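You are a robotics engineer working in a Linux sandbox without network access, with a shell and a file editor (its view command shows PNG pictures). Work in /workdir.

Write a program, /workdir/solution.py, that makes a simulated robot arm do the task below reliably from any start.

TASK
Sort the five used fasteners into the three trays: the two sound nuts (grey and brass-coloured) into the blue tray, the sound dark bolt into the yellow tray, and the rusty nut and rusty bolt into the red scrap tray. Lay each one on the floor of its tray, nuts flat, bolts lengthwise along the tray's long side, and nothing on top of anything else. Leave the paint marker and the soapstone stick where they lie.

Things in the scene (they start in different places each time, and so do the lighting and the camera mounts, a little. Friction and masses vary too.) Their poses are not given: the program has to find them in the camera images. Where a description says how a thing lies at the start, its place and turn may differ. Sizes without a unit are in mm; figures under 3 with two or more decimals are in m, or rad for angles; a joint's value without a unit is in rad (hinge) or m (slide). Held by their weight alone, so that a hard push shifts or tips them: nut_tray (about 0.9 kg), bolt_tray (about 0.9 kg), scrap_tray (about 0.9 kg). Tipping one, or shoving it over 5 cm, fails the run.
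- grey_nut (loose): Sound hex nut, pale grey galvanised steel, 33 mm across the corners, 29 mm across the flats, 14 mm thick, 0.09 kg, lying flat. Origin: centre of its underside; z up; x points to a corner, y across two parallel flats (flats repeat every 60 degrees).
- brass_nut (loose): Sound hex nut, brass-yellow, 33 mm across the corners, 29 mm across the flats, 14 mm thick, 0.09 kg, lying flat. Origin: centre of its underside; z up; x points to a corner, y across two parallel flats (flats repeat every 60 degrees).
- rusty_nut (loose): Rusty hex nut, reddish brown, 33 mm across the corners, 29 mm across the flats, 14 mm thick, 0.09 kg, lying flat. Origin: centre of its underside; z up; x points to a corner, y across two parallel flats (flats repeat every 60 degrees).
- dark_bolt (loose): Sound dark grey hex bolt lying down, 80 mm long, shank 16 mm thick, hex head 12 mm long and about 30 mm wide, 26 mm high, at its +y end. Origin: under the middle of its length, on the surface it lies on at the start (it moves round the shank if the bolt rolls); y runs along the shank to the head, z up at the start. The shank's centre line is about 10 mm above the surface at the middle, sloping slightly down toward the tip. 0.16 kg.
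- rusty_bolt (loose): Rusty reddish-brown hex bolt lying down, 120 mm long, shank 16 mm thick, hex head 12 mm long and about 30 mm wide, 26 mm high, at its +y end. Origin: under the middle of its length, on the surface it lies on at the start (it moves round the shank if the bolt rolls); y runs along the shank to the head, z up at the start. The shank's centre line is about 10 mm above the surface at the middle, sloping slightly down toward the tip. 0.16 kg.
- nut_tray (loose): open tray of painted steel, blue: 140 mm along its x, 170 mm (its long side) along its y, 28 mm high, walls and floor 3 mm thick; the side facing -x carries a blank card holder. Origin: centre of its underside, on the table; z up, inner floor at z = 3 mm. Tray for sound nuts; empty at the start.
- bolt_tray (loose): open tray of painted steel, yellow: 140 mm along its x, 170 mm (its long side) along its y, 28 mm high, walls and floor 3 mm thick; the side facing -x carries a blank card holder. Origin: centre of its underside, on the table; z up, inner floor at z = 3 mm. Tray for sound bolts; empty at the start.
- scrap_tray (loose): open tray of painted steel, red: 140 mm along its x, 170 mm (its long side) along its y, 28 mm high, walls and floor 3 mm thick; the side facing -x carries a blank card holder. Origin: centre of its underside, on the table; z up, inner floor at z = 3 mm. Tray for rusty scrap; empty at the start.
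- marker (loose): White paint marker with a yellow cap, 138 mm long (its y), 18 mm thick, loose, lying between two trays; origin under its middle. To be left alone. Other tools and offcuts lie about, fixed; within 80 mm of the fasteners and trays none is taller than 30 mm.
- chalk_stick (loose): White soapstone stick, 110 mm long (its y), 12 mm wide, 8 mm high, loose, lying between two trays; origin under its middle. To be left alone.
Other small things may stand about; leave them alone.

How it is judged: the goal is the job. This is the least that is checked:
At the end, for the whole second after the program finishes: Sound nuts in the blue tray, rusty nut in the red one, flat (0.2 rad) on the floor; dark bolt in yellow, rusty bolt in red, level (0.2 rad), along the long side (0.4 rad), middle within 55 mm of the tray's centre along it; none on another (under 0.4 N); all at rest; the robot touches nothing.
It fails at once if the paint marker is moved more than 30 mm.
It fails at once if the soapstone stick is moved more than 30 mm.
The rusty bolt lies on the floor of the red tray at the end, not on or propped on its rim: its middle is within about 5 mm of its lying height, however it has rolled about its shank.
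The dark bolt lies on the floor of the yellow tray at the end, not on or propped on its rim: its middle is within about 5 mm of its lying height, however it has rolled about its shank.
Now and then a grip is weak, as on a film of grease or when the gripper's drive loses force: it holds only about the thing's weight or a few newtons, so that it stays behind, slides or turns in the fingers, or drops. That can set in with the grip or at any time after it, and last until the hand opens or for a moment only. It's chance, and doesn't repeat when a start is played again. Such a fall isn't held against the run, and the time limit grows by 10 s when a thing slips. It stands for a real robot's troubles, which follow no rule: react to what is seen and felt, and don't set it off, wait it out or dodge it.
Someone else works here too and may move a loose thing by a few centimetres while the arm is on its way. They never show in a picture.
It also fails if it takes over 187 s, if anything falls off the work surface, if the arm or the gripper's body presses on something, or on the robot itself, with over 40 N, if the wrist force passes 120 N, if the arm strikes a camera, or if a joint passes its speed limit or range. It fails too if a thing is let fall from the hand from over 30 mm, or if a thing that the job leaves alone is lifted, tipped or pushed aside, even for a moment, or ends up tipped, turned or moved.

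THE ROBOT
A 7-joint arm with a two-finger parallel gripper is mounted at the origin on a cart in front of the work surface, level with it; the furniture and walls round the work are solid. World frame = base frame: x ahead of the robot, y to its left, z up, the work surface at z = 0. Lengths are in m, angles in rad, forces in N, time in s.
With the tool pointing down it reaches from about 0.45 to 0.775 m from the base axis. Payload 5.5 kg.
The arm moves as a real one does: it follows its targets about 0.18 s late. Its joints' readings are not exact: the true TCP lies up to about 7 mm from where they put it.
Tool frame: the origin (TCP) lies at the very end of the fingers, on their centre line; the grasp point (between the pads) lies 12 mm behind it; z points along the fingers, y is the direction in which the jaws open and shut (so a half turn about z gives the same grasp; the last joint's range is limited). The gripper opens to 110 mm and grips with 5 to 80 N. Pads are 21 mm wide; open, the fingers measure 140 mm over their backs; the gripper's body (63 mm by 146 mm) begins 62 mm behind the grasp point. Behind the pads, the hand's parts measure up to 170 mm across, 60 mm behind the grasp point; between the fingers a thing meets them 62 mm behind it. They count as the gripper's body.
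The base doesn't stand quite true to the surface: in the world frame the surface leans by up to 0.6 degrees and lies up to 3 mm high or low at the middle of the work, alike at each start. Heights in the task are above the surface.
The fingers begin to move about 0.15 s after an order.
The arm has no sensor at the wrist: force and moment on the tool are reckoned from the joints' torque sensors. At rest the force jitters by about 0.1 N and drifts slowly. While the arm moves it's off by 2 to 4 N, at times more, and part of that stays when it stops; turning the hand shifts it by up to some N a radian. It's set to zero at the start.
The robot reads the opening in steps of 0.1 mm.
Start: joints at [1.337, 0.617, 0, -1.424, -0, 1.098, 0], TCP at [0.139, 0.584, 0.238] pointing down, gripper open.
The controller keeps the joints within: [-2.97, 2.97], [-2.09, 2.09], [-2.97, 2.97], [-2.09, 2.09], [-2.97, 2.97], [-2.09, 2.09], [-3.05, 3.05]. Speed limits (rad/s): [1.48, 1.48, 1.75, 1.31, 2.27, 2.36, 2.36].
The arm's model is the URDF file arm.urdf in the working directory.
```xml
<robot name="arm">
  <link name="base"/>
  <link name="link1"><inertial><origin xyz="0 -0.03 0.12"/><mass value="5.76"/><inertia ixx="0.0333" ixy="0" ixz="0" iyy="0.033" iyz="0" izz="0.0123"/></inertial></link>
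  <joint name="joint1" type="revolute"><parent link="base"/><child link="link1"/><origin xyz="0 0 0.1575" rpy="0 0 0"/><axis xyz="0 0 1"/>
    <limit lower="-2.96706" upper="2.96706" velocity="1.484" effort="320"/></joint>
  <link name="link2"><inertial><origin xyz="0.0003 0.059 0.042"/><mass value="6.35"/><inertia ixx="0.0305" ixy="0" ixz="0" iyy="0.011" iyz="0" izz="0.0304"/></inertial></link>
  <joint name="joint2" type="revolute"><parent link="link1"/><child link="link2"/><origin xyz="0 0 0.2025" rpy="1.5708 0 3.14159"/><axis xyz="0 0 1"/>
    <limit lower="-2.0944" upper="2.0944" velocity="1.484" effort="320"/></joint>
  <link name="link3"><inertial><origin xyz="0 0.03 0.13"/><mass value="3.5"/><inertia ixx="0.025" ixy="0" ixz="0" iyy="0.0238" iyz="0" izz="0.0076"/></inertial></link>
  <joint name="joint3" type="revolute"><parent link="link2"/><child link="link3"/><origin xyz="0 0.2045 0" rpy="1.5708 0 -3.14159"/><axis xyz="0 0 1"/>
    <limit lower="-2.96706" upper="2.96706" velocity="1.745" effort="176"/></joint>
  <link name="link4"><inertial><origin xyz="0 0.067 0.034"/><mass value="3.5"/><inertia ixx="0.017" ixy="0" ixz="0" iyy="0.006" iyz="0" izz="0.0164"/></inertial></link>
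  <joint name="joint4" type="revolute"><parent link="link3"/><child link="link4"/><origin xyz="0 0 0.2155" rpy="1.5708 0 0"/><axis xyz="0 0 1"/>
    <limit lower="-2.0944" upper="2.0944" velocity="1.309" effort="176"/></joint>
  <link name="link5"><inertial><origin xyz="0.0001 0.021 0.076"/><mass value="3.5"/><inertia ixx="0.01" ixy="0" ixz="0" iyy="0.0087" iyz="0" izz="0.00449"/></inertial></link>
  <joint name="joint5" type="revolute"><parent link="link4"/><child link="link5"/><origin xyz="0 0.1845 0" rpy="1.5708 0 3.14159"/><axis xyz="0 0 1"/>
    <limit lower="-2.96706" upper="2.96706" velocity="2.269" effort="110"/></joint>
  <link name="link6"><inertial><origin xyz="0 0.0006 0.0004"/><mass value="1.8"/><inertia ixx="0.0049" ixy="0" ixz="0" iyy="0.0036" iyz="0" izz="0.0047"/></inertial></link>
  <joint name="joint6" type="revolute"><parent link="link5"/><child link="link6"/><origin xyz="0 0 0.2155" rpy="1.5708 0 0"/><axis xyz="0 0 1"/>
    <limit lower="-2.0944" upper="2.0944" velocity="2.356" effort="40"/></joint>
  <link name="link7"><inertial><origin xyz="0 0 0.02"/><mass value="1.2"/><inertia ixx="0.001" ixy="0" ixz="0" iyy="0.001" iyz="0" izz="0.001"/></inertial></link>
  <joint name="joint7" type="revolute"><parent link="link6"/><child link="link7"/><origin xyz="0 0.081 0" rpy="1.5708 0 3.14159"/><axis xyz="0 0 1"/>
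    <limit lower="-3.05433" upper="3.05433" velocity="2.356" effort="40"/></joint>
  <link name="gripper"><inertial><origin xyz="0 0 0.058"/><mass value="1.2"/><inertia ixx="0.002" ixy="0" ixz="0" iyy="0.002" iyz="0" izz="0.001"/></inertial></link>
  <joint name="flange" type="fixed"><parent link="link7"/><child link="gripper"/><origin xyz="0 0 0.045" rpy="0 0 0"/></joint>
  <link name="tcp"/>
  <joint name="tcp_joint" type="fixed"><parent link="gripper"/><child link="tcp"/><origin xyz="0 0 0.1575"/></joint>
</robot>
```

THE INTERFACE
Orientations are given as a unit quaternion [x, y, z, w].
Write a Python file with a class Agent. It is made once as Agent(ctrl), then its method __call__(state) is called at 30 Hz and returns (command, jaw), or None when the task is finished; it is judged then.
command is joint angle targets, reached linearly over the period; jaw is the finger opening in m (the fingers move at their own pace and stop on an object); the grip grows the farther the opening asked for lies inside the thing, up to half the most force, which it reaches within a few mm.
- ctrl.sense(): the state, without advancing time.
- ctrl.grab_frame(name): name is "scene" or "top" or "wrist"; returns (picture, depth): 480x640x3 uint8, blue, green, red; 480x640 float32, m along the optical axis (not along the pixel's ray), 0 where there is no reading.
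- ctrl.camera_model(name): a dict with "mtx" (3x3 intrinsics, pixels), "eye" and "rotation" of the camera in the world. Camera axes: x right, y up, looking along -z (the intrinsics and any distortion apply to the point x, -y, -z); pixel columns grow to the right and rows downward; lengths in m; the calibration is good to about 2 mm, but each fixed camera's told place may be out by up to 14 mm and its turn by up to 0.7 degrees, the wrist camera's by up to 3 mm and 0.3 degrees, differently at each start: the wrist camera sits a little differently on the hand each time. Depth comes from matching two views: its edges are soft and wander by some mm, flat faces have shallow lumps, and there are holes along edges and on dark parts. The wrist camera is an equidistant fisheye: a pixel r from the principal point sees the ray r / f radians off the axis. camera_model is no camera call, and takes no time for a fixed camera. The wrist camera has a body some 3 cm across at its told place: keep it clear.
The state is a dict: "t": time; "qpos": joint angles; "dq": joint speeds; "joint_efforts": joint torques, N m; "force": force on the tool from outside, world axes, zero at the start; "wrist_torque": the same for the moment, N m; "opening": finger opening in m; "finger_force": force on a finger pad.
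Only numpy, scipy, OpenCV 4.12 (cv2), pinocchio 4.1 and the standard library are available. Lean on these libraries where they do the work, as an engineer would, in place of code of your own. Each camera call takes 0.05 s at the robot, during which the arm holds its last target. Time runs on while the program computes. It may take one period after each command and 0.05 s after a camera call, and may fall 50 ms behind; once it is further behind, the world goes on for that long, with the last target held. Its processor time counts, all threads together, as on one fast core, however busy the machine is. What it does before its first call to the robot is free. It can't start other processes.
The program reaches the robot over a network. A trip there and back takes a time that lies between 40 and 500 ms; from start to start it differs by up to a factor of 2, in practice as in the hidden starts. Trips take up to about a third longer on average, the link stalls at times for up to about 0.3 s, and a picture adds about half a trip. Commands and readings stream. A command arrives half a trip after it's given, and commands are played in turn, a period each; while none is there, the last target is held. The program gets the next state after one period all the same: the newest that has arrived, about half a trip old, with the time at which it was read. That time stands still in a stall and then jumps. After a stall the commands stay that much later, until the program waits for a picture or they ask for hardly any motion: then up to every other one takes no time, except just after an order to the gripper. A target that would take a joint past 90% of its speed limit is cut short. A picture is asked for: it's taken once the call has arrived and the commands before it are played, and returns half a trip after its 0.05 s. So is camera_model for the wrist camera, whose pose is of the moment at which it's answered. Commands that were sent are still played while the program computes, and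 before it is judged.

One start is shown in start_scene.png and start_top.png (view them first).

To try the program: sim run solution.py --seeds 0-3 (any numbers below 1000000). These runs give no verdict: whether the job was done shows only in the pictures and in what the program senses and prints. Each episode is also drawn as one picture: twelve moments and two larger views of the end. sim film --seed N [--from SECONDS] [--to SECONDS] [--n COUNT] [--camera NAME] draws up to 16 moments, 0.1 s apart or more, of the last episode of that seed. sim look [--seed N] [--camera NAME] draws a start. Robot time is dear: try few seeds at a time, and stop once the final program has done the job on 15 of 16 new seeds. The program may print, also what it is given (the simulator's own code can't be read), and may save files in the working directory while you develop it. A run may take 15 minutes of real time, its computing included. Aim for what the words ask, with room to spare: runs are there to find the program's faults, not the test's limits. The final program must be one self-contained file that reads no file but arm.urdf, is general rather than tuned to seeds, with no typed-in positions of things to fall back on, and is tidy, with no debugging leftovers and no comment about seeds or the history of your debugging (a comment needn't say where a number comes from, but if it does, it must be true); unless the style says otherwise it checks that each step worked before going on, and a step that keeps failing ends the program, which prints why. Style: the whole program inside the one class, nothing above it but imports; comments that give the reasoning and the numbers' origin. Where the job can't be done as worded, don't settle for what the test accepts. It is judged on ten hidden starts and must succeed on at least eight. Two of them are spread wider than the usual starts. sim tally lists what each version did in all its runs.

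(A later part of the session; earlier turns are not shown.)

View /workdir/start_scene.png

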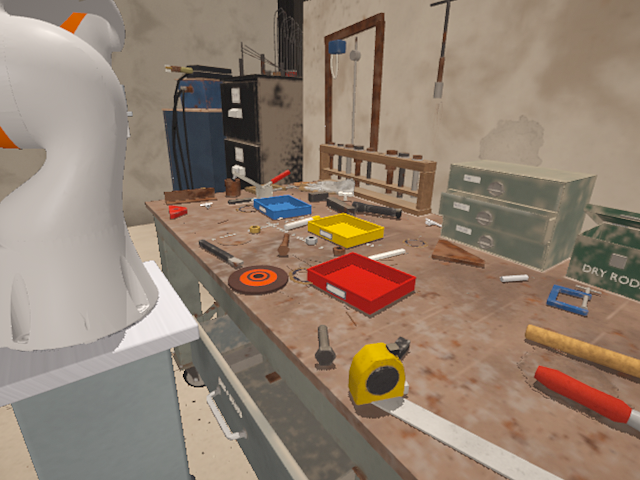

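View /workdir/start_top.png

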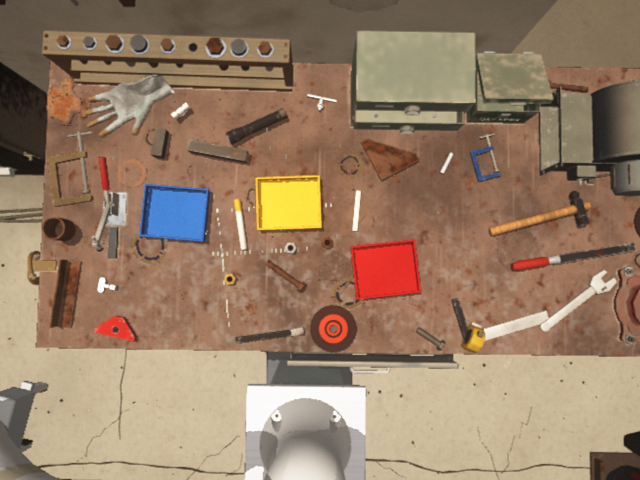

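```bash
cd /workdir; cat > solution.py <<'E'
from itertools import product
from types import SimpleNamespace

import cv2
import numpy as np
import pinocchio as pin
from scipy.optimize import least_squares
from scipy.spatial.transform import Rotation


class Agent:
    """Sorts five fasteners into three trays.

    The top camera says roughly where things are. Every grasp and every release is then aimed with
    the wrist camera, which moves with the hand and so cancels the 7 mm error of the joint readings.
    Contact is too stiff (50 N within 1 mm, measured) to feel for over a slow link, so heights are
    seen as well. Each fastener goes round one loop, look - pick - lay - look, until it is seen to
    lie right; a slip or a moved thing only means another round.

    The job is a generator that yields once per control period. Lengths are in m, angles in rad.
    A hand pose is (x, y, z, yaw, pitch): yaw is the heading from the TCP to the wrist camera,
    square to the jaws, and pitch turns the hand about the jaws' direction. A fastener's frame has
    its origin in its middle, z along a nut's bore, x along a bolt toward its head.
    """

    # Sizes from the task.
    NUT_FLATS, NUT_THICK = 0.029, 0.014
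    SHANK, HEAD_FLATS, HEAD_LONG = 0.016, 0.026, 0.012
    TRAY_HALF = np.array([0.070, 0.085])
    WALL, RIM, TRAY_FLOOR = 0.003, 0.028, 0.003
    PAD_HALF, FINGER_THICK = 0.0105, 0.015
    PALM = 0.072                 # TCP to the nearest part of the hand's body: 12 + 60 mm
    BOLT_BALANCE = 0.008         # middle to centre of mass, from the volumes of head and shank
    PAD_LONG = 0.0271            # TCP to the pads' upper end, measured with the wrist camera

    # The arm, from the URDF. The elbow's range lets the wrist come no nearer to the base axis than
    # 0.412, and the arm is straight at 0.82; a margin is kept to both.
    WRIST_TO_TCP = 0.2835
    WRIST_RADII = (0.418, 0.79)
    MAX_TWIST = 2.7              # hand's yaw against the arm's bearing; joint 7 ends at 3.05
    RATE = 30

    # Choices.
    TIP_GAP = 0.0035             # fingertips above the ground: clear of 1 mm sighting errors
    LAY_GAP = 0.002              # fastener above the tray's floor when the jaws open
    SQUEEZE = 0.002              # jaw order inside the fastener
    RELEASE = 0.005              # how far each finger backs off to let go
    LOOK_HEIGHT = 0.09           # from here the wrist camera sees 80 mm round a spot ...
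    LOOK_BACK = 0.045            # ... that lies this far to the camera's side of the fingers
    CELL = 0.002                 # of the height maps
    TRIES = 6                    # rounds per fastener

    # Hue ranges of the trays' paint on OpenCV's scale of 0..180, red reckoned round zero.
    PAINT = {"blue": (98, 120), "yellow": (21, 36), "red": (-6, 4)}

    def __init__(self, ctrl):
        self.ctrl = ctrl
        self.model = pin.buildModelFromUrdf("arm.urdf")
        self.data = self.model.createData()
        self.tcp = self.model.getFrameId("tcp")
        self.state = ctrl.sense()
        self.q = np.array(self.state["qpos"])
        start = self.forward(self.q)
        yaw = np.arctan2(-start.rotation[1, 0], -start.rotation[0, 0])
        self.home = np.r_[start.translation, yaw, 0.0]   # out of the top camera's way
        self.hand = self.home.copy()
        self.jaw = 0.05
        self.held = None
        self.lost_at = None
        self.trays = {}
        # Bolts go first, as they need the most room. A slot is the preferred place in the tray's
        # frame: two things lie side by side across a tray with at least 14 mm all round.
        self.parts = [
            self.make_part("rusty bolt", "rust", 0.120, "red", 0.024),
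            self.make_part("dark bolt", "steel", 0.080, "yellow", 0.0),
            self.make_part("rusty nut", "rust", None, "red", -0.032),
            self.make_part("grey nut", "steel", None, "blue", 0.028),
            self.make_part("brass nut", "brass", None, "blue", -0.028),
        ]
        self.script = self.job()

    def __call__(self, state):
        self.state = state
        if self.held is not None and self.lost_at is None and not self.gripping(self.held):
            self.lost_at = self.forward(state["qpos"]).translation[:2]
        try:
            next(self.script)
        except StopIteration:
            return None
        except RuntimeError as reason:
            self.say(f"giving up: {reason}")
            return None
        return self.q.copy(), self.jaw

    def say(self, text):
        print(f"{self.state['t']:6.1f} s  {text}")

    # ------------------------------------------------------------------ the job

    def job(self):
        yield from self.calibrate()
        yield from self.survey()
        queue = list(self.parts)
        while queue:
            while queue:
                part = queue.pop(0)
                if not (yield from self.sort(part)):
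                    queue.append(part)   # the others go first: one of them may be in the way
            # Someone may have moved a thing since it was last seen from close by.
            yield from self.survey()
            queue = [part for part in self.parts if not self.still_there(part)]
            for part in queue:
                part.doubts += 1
            # Two close looks outweigh the coarse view from the top.
            queue = [part for part in queue if part.doubts < 2]
        self.say("all five fasteners lie in their trays")

    def sort(self, part):
        """Works on one fastener. True once it is seen to lie right, False to come back to it."""
        while True:
            view = yield from self.locate(part)
            if view is not None and self.lies_right(part):
                self.say(f"{part.name} lies in the {part.tray} tray")
                return True
            part.tries += 1
            if part.tries > self.TRIES:
                raise RuntimeError(f"{part.name} not sorted in {self.TRIES} tries ({part.trouble})")
            if view is None:
                self.note(part, "not found")
                yield from self.survey()
                return False
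            if not (yield from self.approach(part, view)):
                return False
            if (yield from self.grip(part)):
                yield from self.deliver(part)

    def note(self, part, trouble):
        part.trouble = trouble
        self.say(f"{part.name}: {trouble}")

    def locate(self, part):
        """Looks from close by at each spot where the fastener may be; the view that shows it."""
        for spot, heading in part.spots:
            self.jaw = self.width(part) + 0.02
            yaw = self.hand[3] + self.bearing(spot) - self.bearing(self.hand)
            yaws = [yaw, self.bearing(spot)] if heading is None else [heading, heading + np.pi]
            yaw = min(yaws, key=lambda option: self.turn_cost(spot, option))
            yield from self.travel(self.viewpoint(spot, yaw, self.LOOK_HEIGHT))
            view = yield from self.look()
            if self.find(part, view, spot):
                return view
        return None

    def approach(self, part, view):
        """Brings the open fingers down round the fastener."""
        for _ in range(4):
            grasp, opening, above = self.plan_grasp(part, view)
            if grasp is None:
                self.note(part, "no room for the fingers")
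                return False
            # The last look is taken just over the fastener, so that a move by someone else is seen.
            lined_up = (np.linalg.norm(grasp[:2] - self.hand[:2]) < 0.008
                        and abs(self.wrap(grasp[3] - self.hand[3])) < 0.2)
            self.jaw = opening
            yield from self.move(self.at_height(grasp, above), brief=lined_up)
            if lined_up:
                if (yield from self.move(grasp, speed=0.08, guarded=True)):
                    return True
                self.note(part, "the fingers met something")
                yield from self.rise(self.LOOK_HEIGHT)
                return False
            view = yield from self.look()
            if not self.find(part, view, part.pose.translation[:2]):
                self.note(part, "gone from under the hand")
                return False
        self.note(part, "would not stay under the hand")
        return False

    def grip(self, part):
        """Closes the jaws and lifts the fastener."""
        part.in_hand = self.forward(self.q).inverse() * self.lifted(part.pose, part.ground)
        part.in_hand.translation[1] = 0.0   # the jaws centre it
        yield from self.set_jaw(self.width(part) - self.SQUEEZE)
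        if self.gripping(part):
            self.held, self.lost_at = part, None
            yield from self.rise(self.carry_height(part))
            return True
        self.note(part, "no firm grip")
        yield from self.let_go(part)
        return False

    def gripping(self, part):
        """The jaws stand at about the fastener's width; empty ones close on to their order."""
        return -self.SQUEEZE * 0.75 < self.state["opening"] - self.width(part) < 0.008

    def deliver(self, part):
        """Carries the held fastener to its tray and lays it on the floor there."""
        tray = self.trays[part.tray]
        slot = tray[:2] + self.turned(part.slot, tray[2])
        # The jaws open across the tray for a bolt, along it for a nut: there is room either way.
        heading = tray[2] + (np.pi / 2 if part.length else 0.0)
        yaw = min((heading, heading + np.pi), key=lambda option: self.turn_cost(slot, option))
        if self.lost_at is None:
            height = self.carry_height(part)
            yield from self.travel(self.viewpoint(slot, yaw, height, self.LOOK_BACK / 2), speed=0.4)
            view = yield from self.look()
            if self.lost_at is None and not self.find_in_hand(part, view):
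                self.note(part, "not made out in the hand")
        if self.lost_at is None:
            yield from self.lay(part, view, yaw)
        if self.lost_at is not None:
            self.note(part, "slipped from the fingers")
            part.spots = [(self.lost_at, None)]
        part.pose = None
        yield from self.let_go(part)

    def lay(self, part, view, yaw):
        """Lowers the held fastener to just above the tray's floor."""
        tray = self.trays[part.tray]
        yaw += self.wrap(4 * (tray[2] - yaw)) / 4   # square to the tray as it now stands
        slot = self.plan_slot(part, view, yaw)
        # A fastener that has turned in the fingers is levelled by pitching the hand. Up to 0.7 rad
        # the hand's body stays above the rim, and a nut held on edge is past its tipping point.
        axes = part.in_hand.rotation
        x, _, z = axes[:, 0] if part.length else np.cross([0.0, 1.0, 0.0], axes[:, 2])
        slope = self.wrap(2 * np.arctan2(z, x)) / 2
        pitch = np.clip(slope, -0.7, 0.7) if abs(slope) > 0.15 else 0.0
        target = np.r_[slot, 0.0, yaw, pitch]
        tool = self.tool(target)
        outline = self.apply(tool * part.in_hand, part.outline)
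        target[:2] += slot - (outline.min(0) + outline.max(0))[:2] / 2
        floor = self.ground(view, slot) + self.TRAY_FLOOR
        target[2] = floor + max(self.LAY_GAP - outline[:, 2].min(),
                                self.TIP_GAP + self.tip_dip(target, self.width(part)))
        part.spots = [(slot, yaw if part.length else None)]
        yield from self.move(self.at_height(target, self.hand[2]), speed=0.3)
        if self.lost_at is None:
            yield from self.move(self.at_height(target, target[2] + 0.012), speed=0.2)
        if self.lost_at is None:
            if not (yield from self.move(target, speed=0.04, guarded=True)):
                self.note(part, "touched down early")
            yield from self.hold(0.15)

    def let_go(self, part):
        self.held = None
        yield from self.set_jaw(max(self.width(part), self.state["opening"]) + 2 * self.RELEASE)
        yield from self.rise(self.carry_height(part))

    def lies_right(self, part):
        """The task's conditions, each with room to spare."""
        tray, pose = self.trays[part.tray], part.pose
        outline = self.apply(pose, part.outline)
        inside = self.wall_distance(tray, outline).max() < 0.001
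        height = pose.translation[2] - self.TRAY_FLOOR
        if not part.length:
            flat = abs(pose.rotation[2, 2]) > np.cos(0.12)
            return inside and flat and height < self.NUT_THICK / 2 + 0.003
        # Lying on head and tip, a bolt slopes by up to 0.1 rad and its middle is 10 to 12 mm up.
        across, along = self.turned(pose.rotation[:2, 0], -tray[2])
        middle = self.turned(pose.translation[:2] - tray[:2], -tray[2])
        return (inside and abs(pose.rotation[2, 0]) < 0.14 and height < 0.0145
                and abs(across / along) < np.tan(0.25) and abs(middle[1]) < 0.045)

    def still_there(self, part):
        """The latest survey shows the fastener where the wrist camera saw it in its tray."""
        tray = self.trays[part.tray]
        place = tray[:2] + self.turned(part.place, tray[2])
        part.spots.sort(key=lambda spot: np.linalg.norm(spot[0] - place))
        if part.spots and np.linalg.norm(part.spots[0][0] - place) < 0.012:
            return True
        part.spots.insert(0, (place, None))
        return False

    # ------------------------------------------------------------------ planning

    def plan_grasp(self, part, view):
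        """The roomiest grasp: hand pose, opening, and a height at which the fingers clear all."""
        centre, axes = part.pose.translation, part.pose.rotation
        if part.length:
            heading = self.bearing(axes[:, 0])
            shifts = (0.0, 0.006, -0.008, -0.016, -0.024, -0.032)
            turns, width = (0.0, np.pi), self.SHANK
        elif abs(axes[2, 2]) > np.cos(0.25):
            heading = self.bearing(axes[:, 0])
            shifts, turns, width = (0.0,), np.arange(6) * np.pi / 3, self.NUT_FLATS
        else:
            # A nut that leans or stands on edge is taken by its corners, to be levelled by pitch.
            heading = self.bearing(axes[:, 2])
            shifts, turns, width = (0.0,), (0.0, np.pi), self.NUT_FLATS / np.cos(np.pi / 6)
        others = self.obstacles(view, centre, 0.1)
        others = others[self.distance(part, self.apply(part.pose.inverse(), others)) > 0.003]
        in_tray = any(self.wall_distance(tray, centre[None])[0] < 0 for tray in self.trays.values())
        floor = self.TRAY_FLOOR if in_tray else 0.0
        ground = self.ground(view, centre)

        best, best_score = (None, None, None), -np.inf
        for shift, turn, gap in product(shifts, turns, (0.009, 0.006, 0.004, 0.0025)):
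            point = centre + axes[:, 0] * ((self.BOLT_BALANCE + shift) if part.length else 0.0)
            tips = max(point[2] - 0.008, floor + self.TIP_GAP)
            grasp, opening = np.r_[point[:2], 0.0, heading + turn, 0.0], width + 2 * gap
            room = self.finger_room(grasp, opening, others[others[:, 2] > tips - 0.002])
            # Room counts most, on either side of the finger; then balance, then little turning.
            score = (min(room, gap) + 0.2 * min(room, 0.012) - 0.1 * abs(shift)
                     - 0.001 * self.turn_cost(point, grasp[3]))
            if room > 0.001 and score > best_score:
                grasp[2] = ground + tips + self.tip_dip(grasp, opening)
                near = others[np.linalg.norm(others[:, :2] - point[:2], axis=1) < 0.06, 2]
                top = np.r_[near, self.apply(part.pose, part.outline)[:, 2], self.RIM].max()
                best, best_score = (grasp, opening, ground + top + 0.012), score
        return best

    def plan_slot(self, part, view, yaw):
        """The free place in the tray nearest to the fastener's slot."""
        tray = self.trays[part.tray]
        others = [self.obstacles(view, tray, 0.115)]
        others += [self.apply(other.pose, other.outline) for other in self.parts
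                   if other is not part and other.pose is not None]   # the hand may hide them
        others = np.vstack(others)
        half = np.array([part.length / 2, 0.015] if part.length else [0.017, 0.017])

        def score(place):
            pose = np.r_[tray[:2] + self.turned(place, tray[2]), 0.0, yaw]
            own = self.box_distance(self.turned(others[:, :2] - pose[:2], -yaw), half).min()
            fingers = self.finger_room(pose, self.width(part) + 2 * self.RELEASE, others)
            return min(own, fingers + 0.004, 0.012) - 0.05 * np.linalg.norm(place - part.slot)

        along = 0.016 if part.length else 0.048
        places = product(np.arange(-0.044, 0.045, 0.004), np.arange(-along, along + 0.001, 0.016))
        return tray[:2] + self.turned(max(map(np.array, places), key=score), tray[2])

    def finger_room(self, pose, opening, points):
        """Least distance, seen from above, between the two fingers and the points."""
        local = np.abs(self.turned(points[:, :2] - pose[:2], -pose[3]))
        local[:, 1] -= (opening + self.FINGER_THICK) / 2
        return self.box_distance(local, [self.PAD_HALF, self.FINGER_THICK / 2]).min(initial=1.0)

    def turn_cost(self, place, yaw):
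        """How far the wrist must turn for this yaw; dear if out of range or close to tall things."""
        twist = self.wrap(yaw - self.bearing(place))
        now = self.wrap(self.hand[3] - self.bearing(self.hand))
        # The hand's body is 170 by 63 mm; its camera reaches 90 mm out, from 120 mm above the TCP.
        local = self.turned(self.tall[:, :2] - place[:2], -yaw)
        body = self.box_distance(local[self.tall[:, 2] > self.PALM - 0.01], [0.032, 0.085])
        camera = self.box_distance(local[self.tall[:, 2] > 0.11] - [0.075, 0.0], [0.02, 0.025])
        crowding = 0.03 - min(body.min(initial=0.03), camera.min(initial=0.03))
        return abs(twist - now) + 300 * crowding + (100 if abs(twist) > self.MAX_TWIST else 0)

    def viewpoint(self, spot, yaw, height, back=LOOK_BACK):
        """A hand pose from which the spot is seen beside the fingers, not behind them."""
        return np.r_[spot - self.turned([back, 0.0], yaw), height, yaw, 0.0]

    def carry_height(self, part):
        """High enough to clear the rims even if a bolt swings to hang from the fingers."""
        return self.RIM + (part.length / 2 + 0.015 if part.length else 0.035)

    # ------------------------------------------------------------------ seeing

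    def calibrate(self):
        """Finds how the wrist camera sits on the hand, with the fingers as the reference."""
        yield from self.set_jaw(self.jaw)
        camera = self.ctrl.camera_model("wrist")
        self.wrist_rays = self.rays(camera["mtx"], fisheye=True)
        self.mount = self.forward(self.state["qpos"]).inverse() * self.camera_pose(camera)
        _, depth = self.ctrl.grab_frame("wrist")
        x, y, z = self.apply(self.mount, (self.wrist_rays * depth[..., None])[depth > 0]).T
        half = self.state["opening"] / 2
        # The fingers' sides give x, the pads' faces y, and the ledge at the pads' upper end z.
        side = (abs(z + 0.027) < 0.018) & (abs(abs(y) - half - 0.008) < 0.002) & (abs(x) < 0.02)
        dx = np.median(x[side]) + self.PAD_HALF
        on_pad = abs(x - dx + 0.001) < 0.007
        face = on_pad & (abs(z + 0.015) < 0.007) & (abs(abs(y) - half) < 0.006)
        dy = (np.median(y[face & (y > 0)]) + np.median(y[face & (y < 0)])) / 2
        ledge = on_pad & (abs(z + self.PAD_LONG) < 0.008) & (abs(abs(y - dy) - half - 0.0012) < 7e-4)
        error = np.array([dx, dy, np.median(z[ledge]) + self.PAD_LONG])
        if not np.linalg.norm(error) < 0.008:   # 3 mm and 0.3 degrees cannot explain more
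            raise RuntimeError("the wrist camera does not show the fingers where they should be")
        self.mount.translation -= error

    def survey(self):
        """Finds the trays, the tall things and likely spots for each fastener from the top."""
        if not np.array_equal(self.hand, self.home):
            yield from self.travel(self.home)
        camera = self.ctrl.camera_model("top")
        frames = [self.ctrl.grab_frame("top") for _ in range(2)]   # 3 mm of noise: average two
        depths = np.array([depth for _, depth in frames])
        depth = depths.sum(0) / np.maximum((depths > 0).sum(0), 1).astype(np.float32)
        cloud = self.apply(self.camera_pose(camera), self.rays(camera["mtx"]) * depth[..., None])
        radius = np.hypot(cloud[..., 0], cloud[..., 1])
        # The bench lies ahead; the parked arm is off to the left, beyond a bearing of 60 degrees.
        valid = (depth > 0) & (cloud[..., 0] > np.maximum(radius / 2, 0.22)) & (radius < 0.95)
        view = self.make_view(frames[0][0], cloud, valid)

        level = cv2.medianBlur(np.where(valid, view.cloud[..., 2], 0).astype(np.float32), 3)
        self.tall = view.cloud[valid & (level > self.RIM + 0.012)][::3]
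        for colour, paint in view.paint.items():
            self.trays[colour] = self.find_tray(view, paint, colour)
        self.drop_walls(view, 0.006)
        radius = np.linalg.norm(view.points[:, :2], axis=1)
        in_reach = (radius > 0.28) & (radius < 0.85)
        grid = self.height_map(view.points[in_reach], blur=1.0)
        for part in self.parts:
            found = self.candidates(part, view, grid, 0.007)
            part.spots = [(pose.translation[:2], self.bearing(pose.rotation[:, 0])
                           if part.length else None) for pose, _ in found[:3]]

    def look(self):
        """Takes a wrist picture once the arm is still, and brings the trays in it up to date."""
        for _ in range(3):
            yield from self.hold(0.35)   # twice the arm's lag
            picture, depth = self.ctrl.grab_frame("wrist")
            self.state = self.ctrl.sense()
            if np.abs(self.state["qpos"] - self.q).max() < 0.003:
                break
        tool = self.forward(self.state["qpos"])
        depth = cv2.medianBlur(depth, 3)
        # Soft edges leave points hanging between near and far: drop them.
        steep = cv2.morphologyEx(depth, cv2.MORPH_GRADIENT, np.ones((3, 3))) > 0.005
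        local = self.apply(self.mount, self.wrist_rays * depth[..., None])
        x, y, z = local[..., 0], np.abs(local[..., 1]), local[..., 2]
        half = self.state["opening"] / 2
        fingers = ((np.abs(x) < self.PAD_HALF + 0.004) & (z < 0.004)
                   & (y > half - 0.0015) & (y < half + self.FINGER_THICK + 0.01))
        valid = (depth > 0) & ~steep & ~fingers & (z > -self.PALM + 0.015)
        cloud = self.apply(tool, local)
        # What lies between the fingers, or sticks out from there, is being carried.
        carried = np.zeros_like(valid)
        if self.held is not None:
            reach = self.held.length or 0.05
            carried = (valid & (y < 0.02) & (np.linalg.norm(local, axis=-1) < 0.75 * reach)
                       & (cloud[..., 2] > self.RIM + 0.01))
        view = self.make_view(picture, cloud, valid & ~carried)
        view.carried = local[carried]
        for colour, paint in view.paint.items():
            self.trays[colour] = self.track_tray(view, paint, self.trays[colour])
        self.drop_walls(view, 0.0045)
        return view

    def make_view(self, picture, cloud, valid):
        """Splits off the trays' paint, fits the bench's plane and reckons heights from it."""
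        hue, saturation, value = cv2.split(cv2.cvtColor(picture, cv2.COLOR_BGR2HSV).astype(int))
        hue[hue > 150] -= 180
        vivid = valid & (saturation > 140) & (value > 40)
        paint = {name: vivid & (hue >= low) & (hue <= high) for name, (low, high) in self.PAINT.items()}
        # 30 mm covers the bench's lean and the cameras' errors.
        bench = cloud[valid & ~vivid & (np.abs(cloud[..., 2]) < 0.03)][::17]
        if len(bench) < 100:
            raise RuntimeError("the camera does not show the bench")
        design = np.c_[bench[:, :2], np.ones(len(bench))]
        plane = np.array([0.0, 0.0, np.median(bench[:, 2])])
        for _ in range(8):
            misfit = np.abs(design @ plane - bench[:, 2])
            close = misfit < 2.5 * np.median(misfit)
            plane = np.linalg.lstsq(design[close], bench[close, 2], rcond=None)[0]
        cloud[..., 2] -= cloud[..., :2] @ plane[:2] + plane[2]
        return SimpleNamespace(picture=picture, cloud=cloud, valid=valid, paint=paint, plane=plane)

    def find_tray(self, view, paint, colour):
        """(x, y, yaw) of the patch of paint that is a tray's size."""
        mask = cv2.morphologyEx(paint.astype(np.uint8), cv2.MORPH_OPEN, np.ones((2, 2)))
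        count, labels, stats, _ = cv2.connectedComponentsWithStats(mask)
        for label in 1 + np.argsort(-stats[1:count, cv2.CC_STAT_AREA])[:3]:
            centre, size, angle = cv2.minAreaRect(view.cloud[labels == label][:, :2].astype(np.float32))
            if np.abs(np.sort(size) - 2 * self.TRAY_HALF).max() < 0.04:
                yaw = np.radians(angle) + (np.pi / 2 if size[0] > size[1] else 0.0)
                return self.track_tray(view, labels == label, np.r_[centre, self.wrap(2 * yaw) / 2])
        raise RuntimeError(f"the {colour} tray is not in the top camera's picture")

    def track_tray(self, view, paint, tray):
        """Fits a tray to the painted points near its last place: walls on its outline, floor within."""
        points = view.cloud[paint]
        points = points[(self.wall_distance(tray, points) < 0.08) & (points[:, 2] < self.RIM + 0.006)]
        walls, floor = points[points[:, 2] > 0.019], points[points[:, 2] < 0.007]
        if len(walls) < 100 or len(floor) < 500:
            return tray
        walls, floor = self.thin(walls, 300), self.thin(floor, 300)

        def misfit(pose):
            # The weak pull to the last place settles directions that a part view leaves open.
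            return np.r_[self.wall_distance(pose, walls),
                         np.maximum(self.wall_distance(pose, floor), 0.0),
                         (pose - tray) * [0.1, 0.1, 0.01]]

        rough = least_squares(misfit, tray, loss="soft_l1", f_scale=0.003, x_scale=[1, 1, 10])
        return least_squares(misfit, rough.x, loss="cauchy", f_scale=0.003, x_scale=[1, 1, 10]).x

    def drop_walls(self, view, band):
        """Lists the view's points and their colours, without those on the trays' walls."""
        points, colours = view.cloud[view.valid], view.picture[view.valid]
        keep = np.ones(len(points), bool)
        raised = np.flatnonzero((points[:, 2] > 0.005) & (points[:, 2] < self.RIM + 0.005))
        for colour, tray in self.trays.items():
            painted = view.paint[colour][view.valid][raised]
            off = np.abs(self.wall_distance(tray, points[raised]))
            keep[raised[off < np.where(painted, 1.5 * band, 0.7 * band)]] = False
        view.points, view.colours = points[keep], colours[keep]

    def obstacles(self, view, centre, radius):
        """What stands up round a place. 6 mm is above the trays' floors and the marks on the bench."""
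        raised = view.points[view.points[:, 2] > 0.006]
        points = [self.thin(raised[np.linalg.norm(raised[:, :2] - centre[:2], axis=1) < radius], 1500)]
        # Walls come from the trays' poses, as the camera sees them only edge-on.
        corners = np.array([[1, 1], [1, -1], [-1, -1], [-1, 1]]) * self.TRAY_HALF
        for tray, inset in product(self.trays.values(), (0.0, self.WALL)):
            ends = corners - np.sign(corners) * inset
            rim = np.linspace(ends, np.roll(ends, 1, axis=0), 40).reshape(-1, 2)
            rim = tray[:2] + self.turned(rim, tray[2])
            rim = rim[np.linalg.norm(rim - centre[:2], axis=1) < radius]
            points.append(np.c_[rim, np.full(len(rim), self.RIM)])
        return np.vstack(points)

    def height_map(self, points, blur):
        """Mean height per cell, NaN where nothing was seen, and the place of the first cell."""
        origin = points[:, :2].min(0) - 0.02
        cells = np.rint((points[:, :2] - origin) / self.CELL).astype(int)
        shape = tuple(cells.max(0) + 11)
        index = np.ravel_multi_index(cells.T, shape)
        count, total = (cv2.GaussianBlur(np.bincount(index, weights, np.prod(shape)).reshape(shape),
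                                         (0, 0), blur)
                        for weights in (np.ones(len(points)), points[:, 2].clip(-0.005, 0.04)))
        return np.where(count > 0.1, total / np.maximum(count, 0.1), np.nan), origin

    def candidates(self, part, view, grid, level):
        """Things that stand above the level with the fastener's outline and colour, best first,
        each as a rough pose and the points on it."""
        heights, origin = grid
        evidence = np.nan_to_num(np.clip((heights - level) / 0.0025, -1, 1)).astype(np.float32)
        scores = np.array([cv2.filter2D(evidence, -1, kernel, borderType=cv2.BORDER_CONSTANT)
                           for _, kernel in part.templates])
        score = scores.max(0)
        peaks = np.argwhere((score == cv2.dilate(score, np.ones((11, 11)))) & (score > 0.45))
        raised = view.points[:, 2] > level
        points, colours = view.points[raised], view.colours[raised]
        found = []
        for i, j in sorted(peaks, key=lambda cell: -score[tuple(cell)])[:25]:
            yaw = part.templates[scores[:, i, j].argmax()][0]
            centre = np.r_[origin + self.CELL * np.array([i, j]), 0.0]
            near = np.flatnonzero(np.abs(points[:, :2] - centre[:2]).max(1) < 0.07)
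            pose = pin.SE3(pin.rpy.rpyToMatrix(0.0, 0.0, yaw), centre)
            plan = self.apply(pose.inverse(), points[near]) * [1, 1, 0]
            distance = self.distance(part, plan)
            # Colour is read away from the edges and from a nut's black bore.
            metal = (distance < -0.002) & (part.length is not None or np.hypot(*plan.T[:2]) > 0.009)
            if metal.sum() > 8 and self.finish(colours[near[metal]]) == part.finish:
                found.append((pose, points[near[distance < 0.004]]))
        return found

    @staticmethod
    def finish(colours):
        """Names the finish by saturation and hue, which change little with light and shade."""
        median = np.median(colours, axis=0).astype(np.uint8)
        hue, saturation, _ = cv2.cvtColor(median[None, None], cv2.COLOR_BGR2HSV)[0, 0]
        if saturation < 95:
            return "steel"
        return "brass" if 15 <= hue < 40 else "rust"

    def find(self, part, view, spot):
        """Finds the fastener's full pose in a wrist view, near a spot."""
        near = np.abs(view.points[:, :2] - spot).max(1) < 0.17
        if near.sum() < 1000:
            return False
        grid = self.height_map(view.points[near], blur=0.5)
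        # The higher levels pick out a fastener that has come down on or against something.
        for level in (0.008, 0.014, 0.020):
            for rough, points in self.candidates(part, view, grid, level)[:3]:
                pose = self.fit(part, points, self.starts(part, rough, points))
                if pose is not None:
                    part.pose, part.ground = pose, self.ground(view, pose.translation)
                    heading = self.bearing(pose.rotation[:, 0]) if part.length else None
                    part.spots = [(pose.translation[:2].copy(), heading)]
                    tray = self.trays[part.tray]
                    part.place = self.turned(pose.translation[:2] - tray[:2], -tray[2])
                    return True
        return False

    def starts(self, part, rough, points):
        """First guesses for a fit: lying as usual, then tilted."""
        x, _, z = self.apply(rough.inverse(), points).T
        if part.length:
            shank = x < part.length / 2 - self.HEAD_LONG - 0.003
            if shank.sum() < 20:
                return
            slope, height = np.polyfit(x[shank], z[shank], 1)
            for roll in (0.0, np.pi / 6):
                yield rough * pin.SE3(pin.rpy.rpyToMatrix(roll, -np.arctan(slope), 0.0),
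                                      np.array([0.0, 0.0, height - 0.8 * self.SHANK / 2]))
            return
        top = np.percentile(z, 90)
        yield rough * pin.SE3(np.eye(3), np.array([0.0, 0.0, top - self.NUT_THICK / 2]))
        for tilt, turn in product((0.5, 1.0, np.pi / 2), np.arange(8) * np.pi / 4):
            yield rough * pin.SE3(pin.rpy.rpyToMatrix(tilt, 0.0, turn),
                                  np.array([0.0, 0.0, top - self.NUT_FLATS / 2]))

    def find_in_hand(self, part, view):
        """Measures how the fastener sits in the fingers, where it may have slid or swung."""
        pivot = pin.SE3(np.eye(3), np.array([0.0, 0.0, -0.006]))   # where the pads press
        starts = (pivot * pin.SE3(pin.rpy.rpyToMatrix(0.0, swing, 0.0), np.array([0.0, 0.0, sag]))
                  * pivot.inverse() * part.in_hand
                  for swing, sag in product((0, 0.4, -0.4, 0.8, -0.8, 1.3, -1.3), (0.0, 0.006)))
        pose = self.fit(part, view.carried, starts, need_head=False)
        if pose is not None:
            part.in_hand = pose
        return pose is not None

    def fit(self, part, points, starts, need_head=True):
        """The pose that puts the points on the fastener's surface, or None if no pose does."""
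        if len(points) < 150:
            return None
        points = self.thin(points, 400)
        best, best_share = None, 0.75
        for start in starts:
            local = self.apply(start.inverse(), points)

            def misfit(step):
                # The weak pull to the start settles what the visible faces leave open.
                moved = (local - step[:3]) @ pin.exp3(step[3:] * 50)
                return np.r_[self.distance(part, moved), 0.1 * step]

            step = least_squares(misfit, np.zeros(6), loss="soft_l1", f_scale=0.0007,
                                 x_scale=0.002, max_nfev=25).x
            pose = start * pin.SE3(pin.exp3(step[3:] * 50), step[:3])
            local = self.apply(pose.inverse(), points)
            on_surface = np.abs(self.distance(part, local)) < 0.001   # twice the depth noise
            # Without a head it is one of the rods that lie about.
            head = on_surface & (np.hypot(local[:, 1], local[:, 2]) > self.HEAD_FLATS / 2 - 0.002)
            if on_surface.mean() > best_share and not (part.length and need_head and head.sum() < 10):
                best, best_share = pose, on_surface.mean()
            if best_share > 0.92:
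                break
        return best

    @staticmethod
    def rays(mtx, fisheye=False):
        """Per pixel, the point at unit depth in the camera's frame."""
        rows, columns = np.mgrid[:480, :640]
        x, y = (columns - mtx[0, 2]) / mtx[0, 0], (rows - mtx[1, 2]) / mtx[1, 1]
        angle = np.maximum(np.hypot(x, y), 1e-9)
        stretch = np.tan(angle) / angle if fisheye else 1.0
        return np.dstack([x * stretch, -y * stretch, -np.ones_like(x)])

    @staticmethod
    def camera_pose(camera):
        return pin.SE3(Rotation.from_quat(camera["rotation"]).as_matrix(), np.array(camera["eye"]))

    @staticmethod
    def ground(view, place):
        """World z of the bench at a place, as this view saw it."""
        return view.plane[:2] @ place[:2] + view.plane[2]

    # ------------------------------------------------------------------ shapes

    def make_part(self, name, finish, length, tray, slot):
        """A fastener's record; a nut has no length."""
        part = SimpleNamespace(name=name, finish=finish, length=length, tray=tray,
                               slot=np.array([slot, 0.0]), spots=[], pose=None, ground=0.0,
                               place=None, in_hand=None, tries=0, doubts=0, trouble="lies wrong")
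        angles = np.arange(6) * np.pi / 3
        ring = np.c_[np.cos(angles), np.sin(angles)]
        corners = ring / np.cos(np.pi / 6) / 2
        if length:
            neck = length / 2 - self.HEAD_LONG
            rings = [(x, ring * self.SHANK / 2) for x in np.linspace(-length / 2, neck, 8)]
            rings += [(x, corners * self.HEAD_FLATS) for x in (neck, length / 2)]
            part.outline = np.vstack([np.c_[np.full(6, x), yz] for x, yz in rings])
        else:
            part.outline = np.vstack([np.c_[corners * self.NUT_FLATS, np.full(6, z)]
                                      for z in (-self.NUT_THICK / 2, self.NUT_THICK / 2)])
        # A template scores 1 where the outline is filled and a 6 mm band round it is empty.
        # The head's wings count treble: they tell a bolt from a rod, and its head from its tip.
        reach = round(((length or self.NUT_FLATS) / 2 + 0.014) / self.CELL)
        cells = np.moveaxis(np.mgrid[-reach:reach + 1, -reach:reach + 1], 0, -1) * self.CELL
        part.templates = []
        for yaw in np.radians(np.arange(0, 360, 6) if length else np.arange(0, 60, 10)):
            plan = np.dstack([self.turned(cells, -yaw), np.zeros(cells.shape[:2])])
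            distance = self.distance(part, plan)
            wings = bool(length) & (np.abs(plan[..., 1]) > self.SHANK / 2)
            inside = (distance < -0.001) * np.where(wings, 3.0, 1.0)
            band = (distance > 0.003) & (distance < 0.009)
            kernel = (inside / inside.sum() - band / band.sum()) / 2
            part.templates.append((yaw, kernel.astype(np.float32)))
        return part

    def distance(self, part, points):
        """Signed distance from the fastener's surface, for points in its frame."""
        x, y, z = points[..., 0], points[..., 1], points[..., 2]
        if not part.length:
            return self.hex_prism(x, y, z, self.NUT_FLATS, self.NUT_THICK)
        shank = np.maximum(np.hypot(y, z) - self.SHANK / 2, np.abs(x) - part.length / 2)
        along = x - (part.length - self.HEAD_LONG) / 2
        return np.minimum(shank, self.hex_prism(y, z, along, self.HEAD_FLATS, self.HEAD_LONG))

    @staticmethod
    def hex_prism(to_corner, to_flat, along, flats, thickness):
        across = np.maximum(np.abs(to_flat), (np.abs(to_flat) + np.sqrt(3) * np.abs(to_corner)) / 2)
        return np.maximum(across - flats / 2, np.abs(along) - thickness / 2)

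    def width(self, part):
        return self.SHANK if part.length else self.NUT_FLATS

    def wall_distance(self, tray, points):
        """Signed distance from the middle of a tray's walls, negative inside."""
        local = self.turned(points[:, :2] - tray[:2], -tray[2])
        return self.box_distance(local, self.TRAY_HALF - self.WALL / 2)

    @staticmethod
    def box_distance(points, half):
        return np.maximum(np.abs(points[:, 0]) - half[0], np.abs(points[:, 1]) - half[1])

    @staticmethod
    def turned(xy, angle):
        return np.asarray(xy) @ np.array([[np.cos(angle), np.sin(angle)],
                                          [-np.sin(angle), np.cos(angle)]])

    @staticmethod
    def apply(pose, points):
        return points @ pose.rotation.T + pose.translation

    @staticmethod
    def lifted(pose, height):
        return pin.SE3(pose.rotation, pose.translation + [0.0, 0.0, height])

    @staticmethod
    def thin(points, count):
        """At most so many of the points, picked at random so that pixel rows leave no pattern."""
        return points[np.random.default_rng(0).permutation(len(points))[:count]]

    @staticmethod
    def bearing(xy):
        return np.arctan2(xy[1], xy[0])

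    @staticmethod
    def wrap(angle):
        return (angle + np.pi) % (2 * np.pi) - np.pi

    # ------------------------------------------------------------------ moving

    def forward(self, q):
        pin.framesForwardKinematics(self.model, self.data, np.asarray(q))
        return self.data.oMf[self.tcp].copy()

    def tool(self, pose):
        """The tool frame for a hand pose, leaning just enough to keep the wrist within reach."""
        axes = (pin.rpy.rpyToMatrix(0.0, 0.0, pose[3]) @ np.diag([-1.0, 1.0, -1.0])
                @ pin.rpy.rpyToMatrix(0.0, pose[4], 0.0))
        wrist = pose[:2] - self.WRIST_TO_TCP * axes[:2, 2]
        radius = np.linalg.norm(wrist)
        lean = (np.clip(radius, *self.WRIST_RADII) - radius) / self.WRIST_TO_TCP
        sideways = np.array([-wrist[1], wrist[0], 0.0]) / radius
        return pin.SE3(pin.exp3(sideways * lean) @ axes, np.array(pose[:3]))

    def tip_dip(self, pose, opening):
        """How far the lowest corner of a fingertip lies below the TCP."""
        slopes = np.abs(self.tool(pose).rotation[2, :2])
        return slopes @ [self.PAD_HALF, opening / 2 + self.FINGER_THICK]

    def inverse(self, goal, q):
        """Damped Newton steps from q; joint 3 stays put, which keeps the elbow up."""
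        for _ in range(40):
            now = self.forward(q)
            error = np.r_[goal.translation - now.translation, pin.log3(goal.rotation @ now.rotation.T)]
            if np.abs(error).max() < 1e-5:
                break
            jacobian = pin.computeFrameJacobian(self.model, self.data, q, self.tcp,
                                                pin.LOCAL_WORLD_ALIGNED)
            jacobian[:, 2] = 0.0
            step = jacobian.T @ np.linalg.solve(jacobian @ jacobian.T + 1e-5 * np.eye(6), error)
            q = np.clip(q + step.clip(-0.2, 0.2), self.model.lowerPositionLimit + 0.02,
                        self.model.upperPositionLimit - 0.02)
        if np.abs(error[:3]).max() > 0.003:
            raise RuntimeError(f"cannot reach {goal.translation.round(3)}")
        return q

    def path(self, start, goal):
        """Hand poses that swing round the base, so as not to cut into the circle out of reach."""
        ends = [[self.bearing(pose), np.hypot(*pose[:2]), pose[2],
                 self.wrap(pose[3] - self.bearing(pose)), pose[4]] for pose in (start, goal)]
        bearing, radius, z, twist, pitch = np.linspace(*ends, 31).T
        return np.c_[radius * np.cos(bearing), radius * np.sin(bearing), z, bearing + twist, pitch]

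    def move(self, goal, speed=0.5, guarded=False, brief=False):
        """Moves the hand smoothly. A guarded move backs off and returns False if it meets something."""
        poses, joints = self.path(self.hand, goal), [self.q]
        for pose in poses[1:]:
            joints.append(self.inverse(self.tool(pose), joints[-1]))
        # The time law peaks at 1.875 times its mean speed; joints stay under 75% of their limits.
        strides = np.r_[np.linalg.norm(np.diff(poses[:, :3], axis=0), axis=1).max() / speed,
                        np.abs(np.diff(joints, axis=0)).max(0) / (0.75 * self.model.velocityLimit)]
        steps = int(self.RATE * max(1.875 * strides.max() * (len(poses) - 1), 0.2 if brief else 0.5))
        table, knots = np.c_[poses, joints], np.linspace(0, 1, len(poses))
        resting = self.state["force"][2]
        for u in np.arange(1, steps + 1) / steps:
            row = np.array([np.interp(u**3 * (10 - 15 * u + 6 * u**2), knots, c) for c in table.T])
            self.hand, self.q = row[:5], row[5:]
            yield
            # 12 N is three times the error of the force reading in motion.
            if guarded and self.state["force"][2] - resting > 12.0:
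                touch = self.forward(self.state["qpos"]).translation[2]
                yield from self.move(self.at_height(self.hand, touch + 0.002), brief=True)
                return False
        self.hand = np.array(goal)
        return True

    def rise(self, height):
        if height > self.hand[2] + 0.001:
            yield from self.move(self.at_height(self.hand, height), speed=0.2)

    def travel(self, goal, speed=0.55):
        """Moves across the bench, lifting the way wherever it passes something tall."""
        # Fingers and load lie within 70 mm of the tool's axis and the body within 95 mm; the top
        # camera may misplace a thing by 25 mm.
        below = self.carry_height(self.held) - self.RIM if self.held else 0.015
        poses = self.path(self.hand, goal)
        apart = np.linalg.norm(poses[:, None, :2] - self.tall[:, :2], axis=2)
        over = np.where(apart < (0.095 if self.held else 0.07), below,
                        np.where(apart < 0.12, 0.015 - self.PALM, -np.inf))
        needed = (self.tall[:, 2] + over).max(axis=1, initial=0.0)
        if (poses[:, 2] < needed).any():
            yield from self.rise(needed.max())
            yield from self.move(self.at_height(goal, max(goal[2], needed.max())), speed)
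            goal = self.at_height(goal, max(goal[2], needed[-1]))
        yield from self.move(goal, speed)

    @staticmethod
    def at_height(pose, height):
        return np.r_[pose[:2], height, pose[3:]]

    def hold(self, seconds):
        for _ in range(round(seconds * self.RATE)):
            yield

    def set_jaw(self, opening):
        """Orders an opening and waits until the fingers have moved and stopped again."""
        before, began = self.state["opening"], self.state["t"]
        last, since = before, began
        self.jaw = opening
        while self.state["t"] < began + 2.0:   # the slowest link and a stall take half of that
            yield
            now = self.state["opening"]
            if abs(now - last) > 0.0003:
                last, since = now, self.state["t"]
            moved = abs(now - before) > 0.001 or abs(now - opening) < 0.001
            if moved and self.state["t"] > since + 0.15:
                return
E
cat > dev/off_top.py <<'E'
import sys,pickle,time,numpy as np,cv2
sys.path.insert(0,'.')
from solution import Agent
np.set_printoptions(precision=3,suppress=True,linewidth=200)
ks=[457879,447783,440990,455324,451628,428494,432723,447094,427189,431155,441698,425099]
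class C:
    def __init__(s,d): s.d=d
    def sense(s): return s.d['st']
    def grab_frame(s,n): return s.d[n][0]
    def camera_model(s,n): return s.d[n][1]
class A(Agent):
    def set_jaw(s,o): return iter(())
    def finish(s,c):
        r=Agent.finish(c); s.cols.append((r,cv2.cvtColor(np.median(c,0).astype(np.uint8)[None,None],cv2.COLOR_BGR2HSV)[0,0])); return r
    def candidates(s,part,view,grid,level):
        s.cols=[];f=Agent.candidates(s,part,view,grid,level);s.grid=grid
        cols=[c for r,c in s.cols if r==part.finish]
        ev=np.nan_to_num(np.clip((grid[0]-level)/.0025,-1,1)).astype(np.float32)
        sc=np.max([cv2.filter2D(ev,-1,k,borderType=0) for _,k in part.templates],0)
        print('  ',part.name,[(str(p.translation[:2]),round(float(sc[tuple(np.rint((p.translation[:2]-grid[1])/.002).astype(int))]),2),str(c)) for (p,_),c in zip(f[:3],cols)])
        return f
o=[]
for i,k in enumerate(ks):
    d=pickle.load(open(f'data/p2_{k}.pkl','rb'));a=A(C(d));list(a.calibrate());t=time.time();print(i);list(a.survey());print(time.time()-t,a.trays,len(a.tall))
    im=d['top'][0][0].copy();c=d['top'][1];T=a.camera_pose(c).inverse()
    def px(xy):
        p=a.apply(T,np.r_[xy,0.01]);return int(c['mtx'][0,2]+p[0]/-p[2]*c['mtx'][0,0]),int(c['mtx'][1,2]-p[1]/-p[2]*c['mtx'][0,0])
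    for p,l in zip(a.parts,['RB','DB','rn','gn','bn']):
        if p.spots: cv2.circle(im,px(p.spots[0][0]),2,(0,255,0),-1);cv2.putText(im,l,px(p.spots[0][0]-.02),0,.4,(255,255,0))
    o.append(cv2.resize(im[120:360,110:510],None,fx=1.5,fy=1.5))
cv2.imwrite('m.png',np.vstack([np.hstack(o[i:i+3]) for i in range(0,12,3)]))
E
python3 dev/off_top.py
```

View /workdir/m.png

```text
0
Traceback (most recent call last):
  File "/workdir/dev/off_top.py", line 24, in <module>
    d=pickle.load(open(f'data/p2_{k}.pkl','rb'));a=A(C(d));list(a.calibrate());t=time.time();print(i);list(a.survey());print(time.time()-t,a.trays,len(a.tall))
                                                                                                      ~~~~^^^^^^^^^^^^
  File "/workdir/solution.py", line 396, in survey
    self.trays[colour] = self.find_tray(view, paint, colour)
                         ~~~~~~~~~~~~~~^^^^^^^^^^^^^^^^^^^^^
  File "/workdir/solution.py", line 466, in find_tray
    raise RuntimeError(f"the {colour} tray is not in the top camera's picture")
RuntimeError: the blue tray is not in the top camera's picture
```

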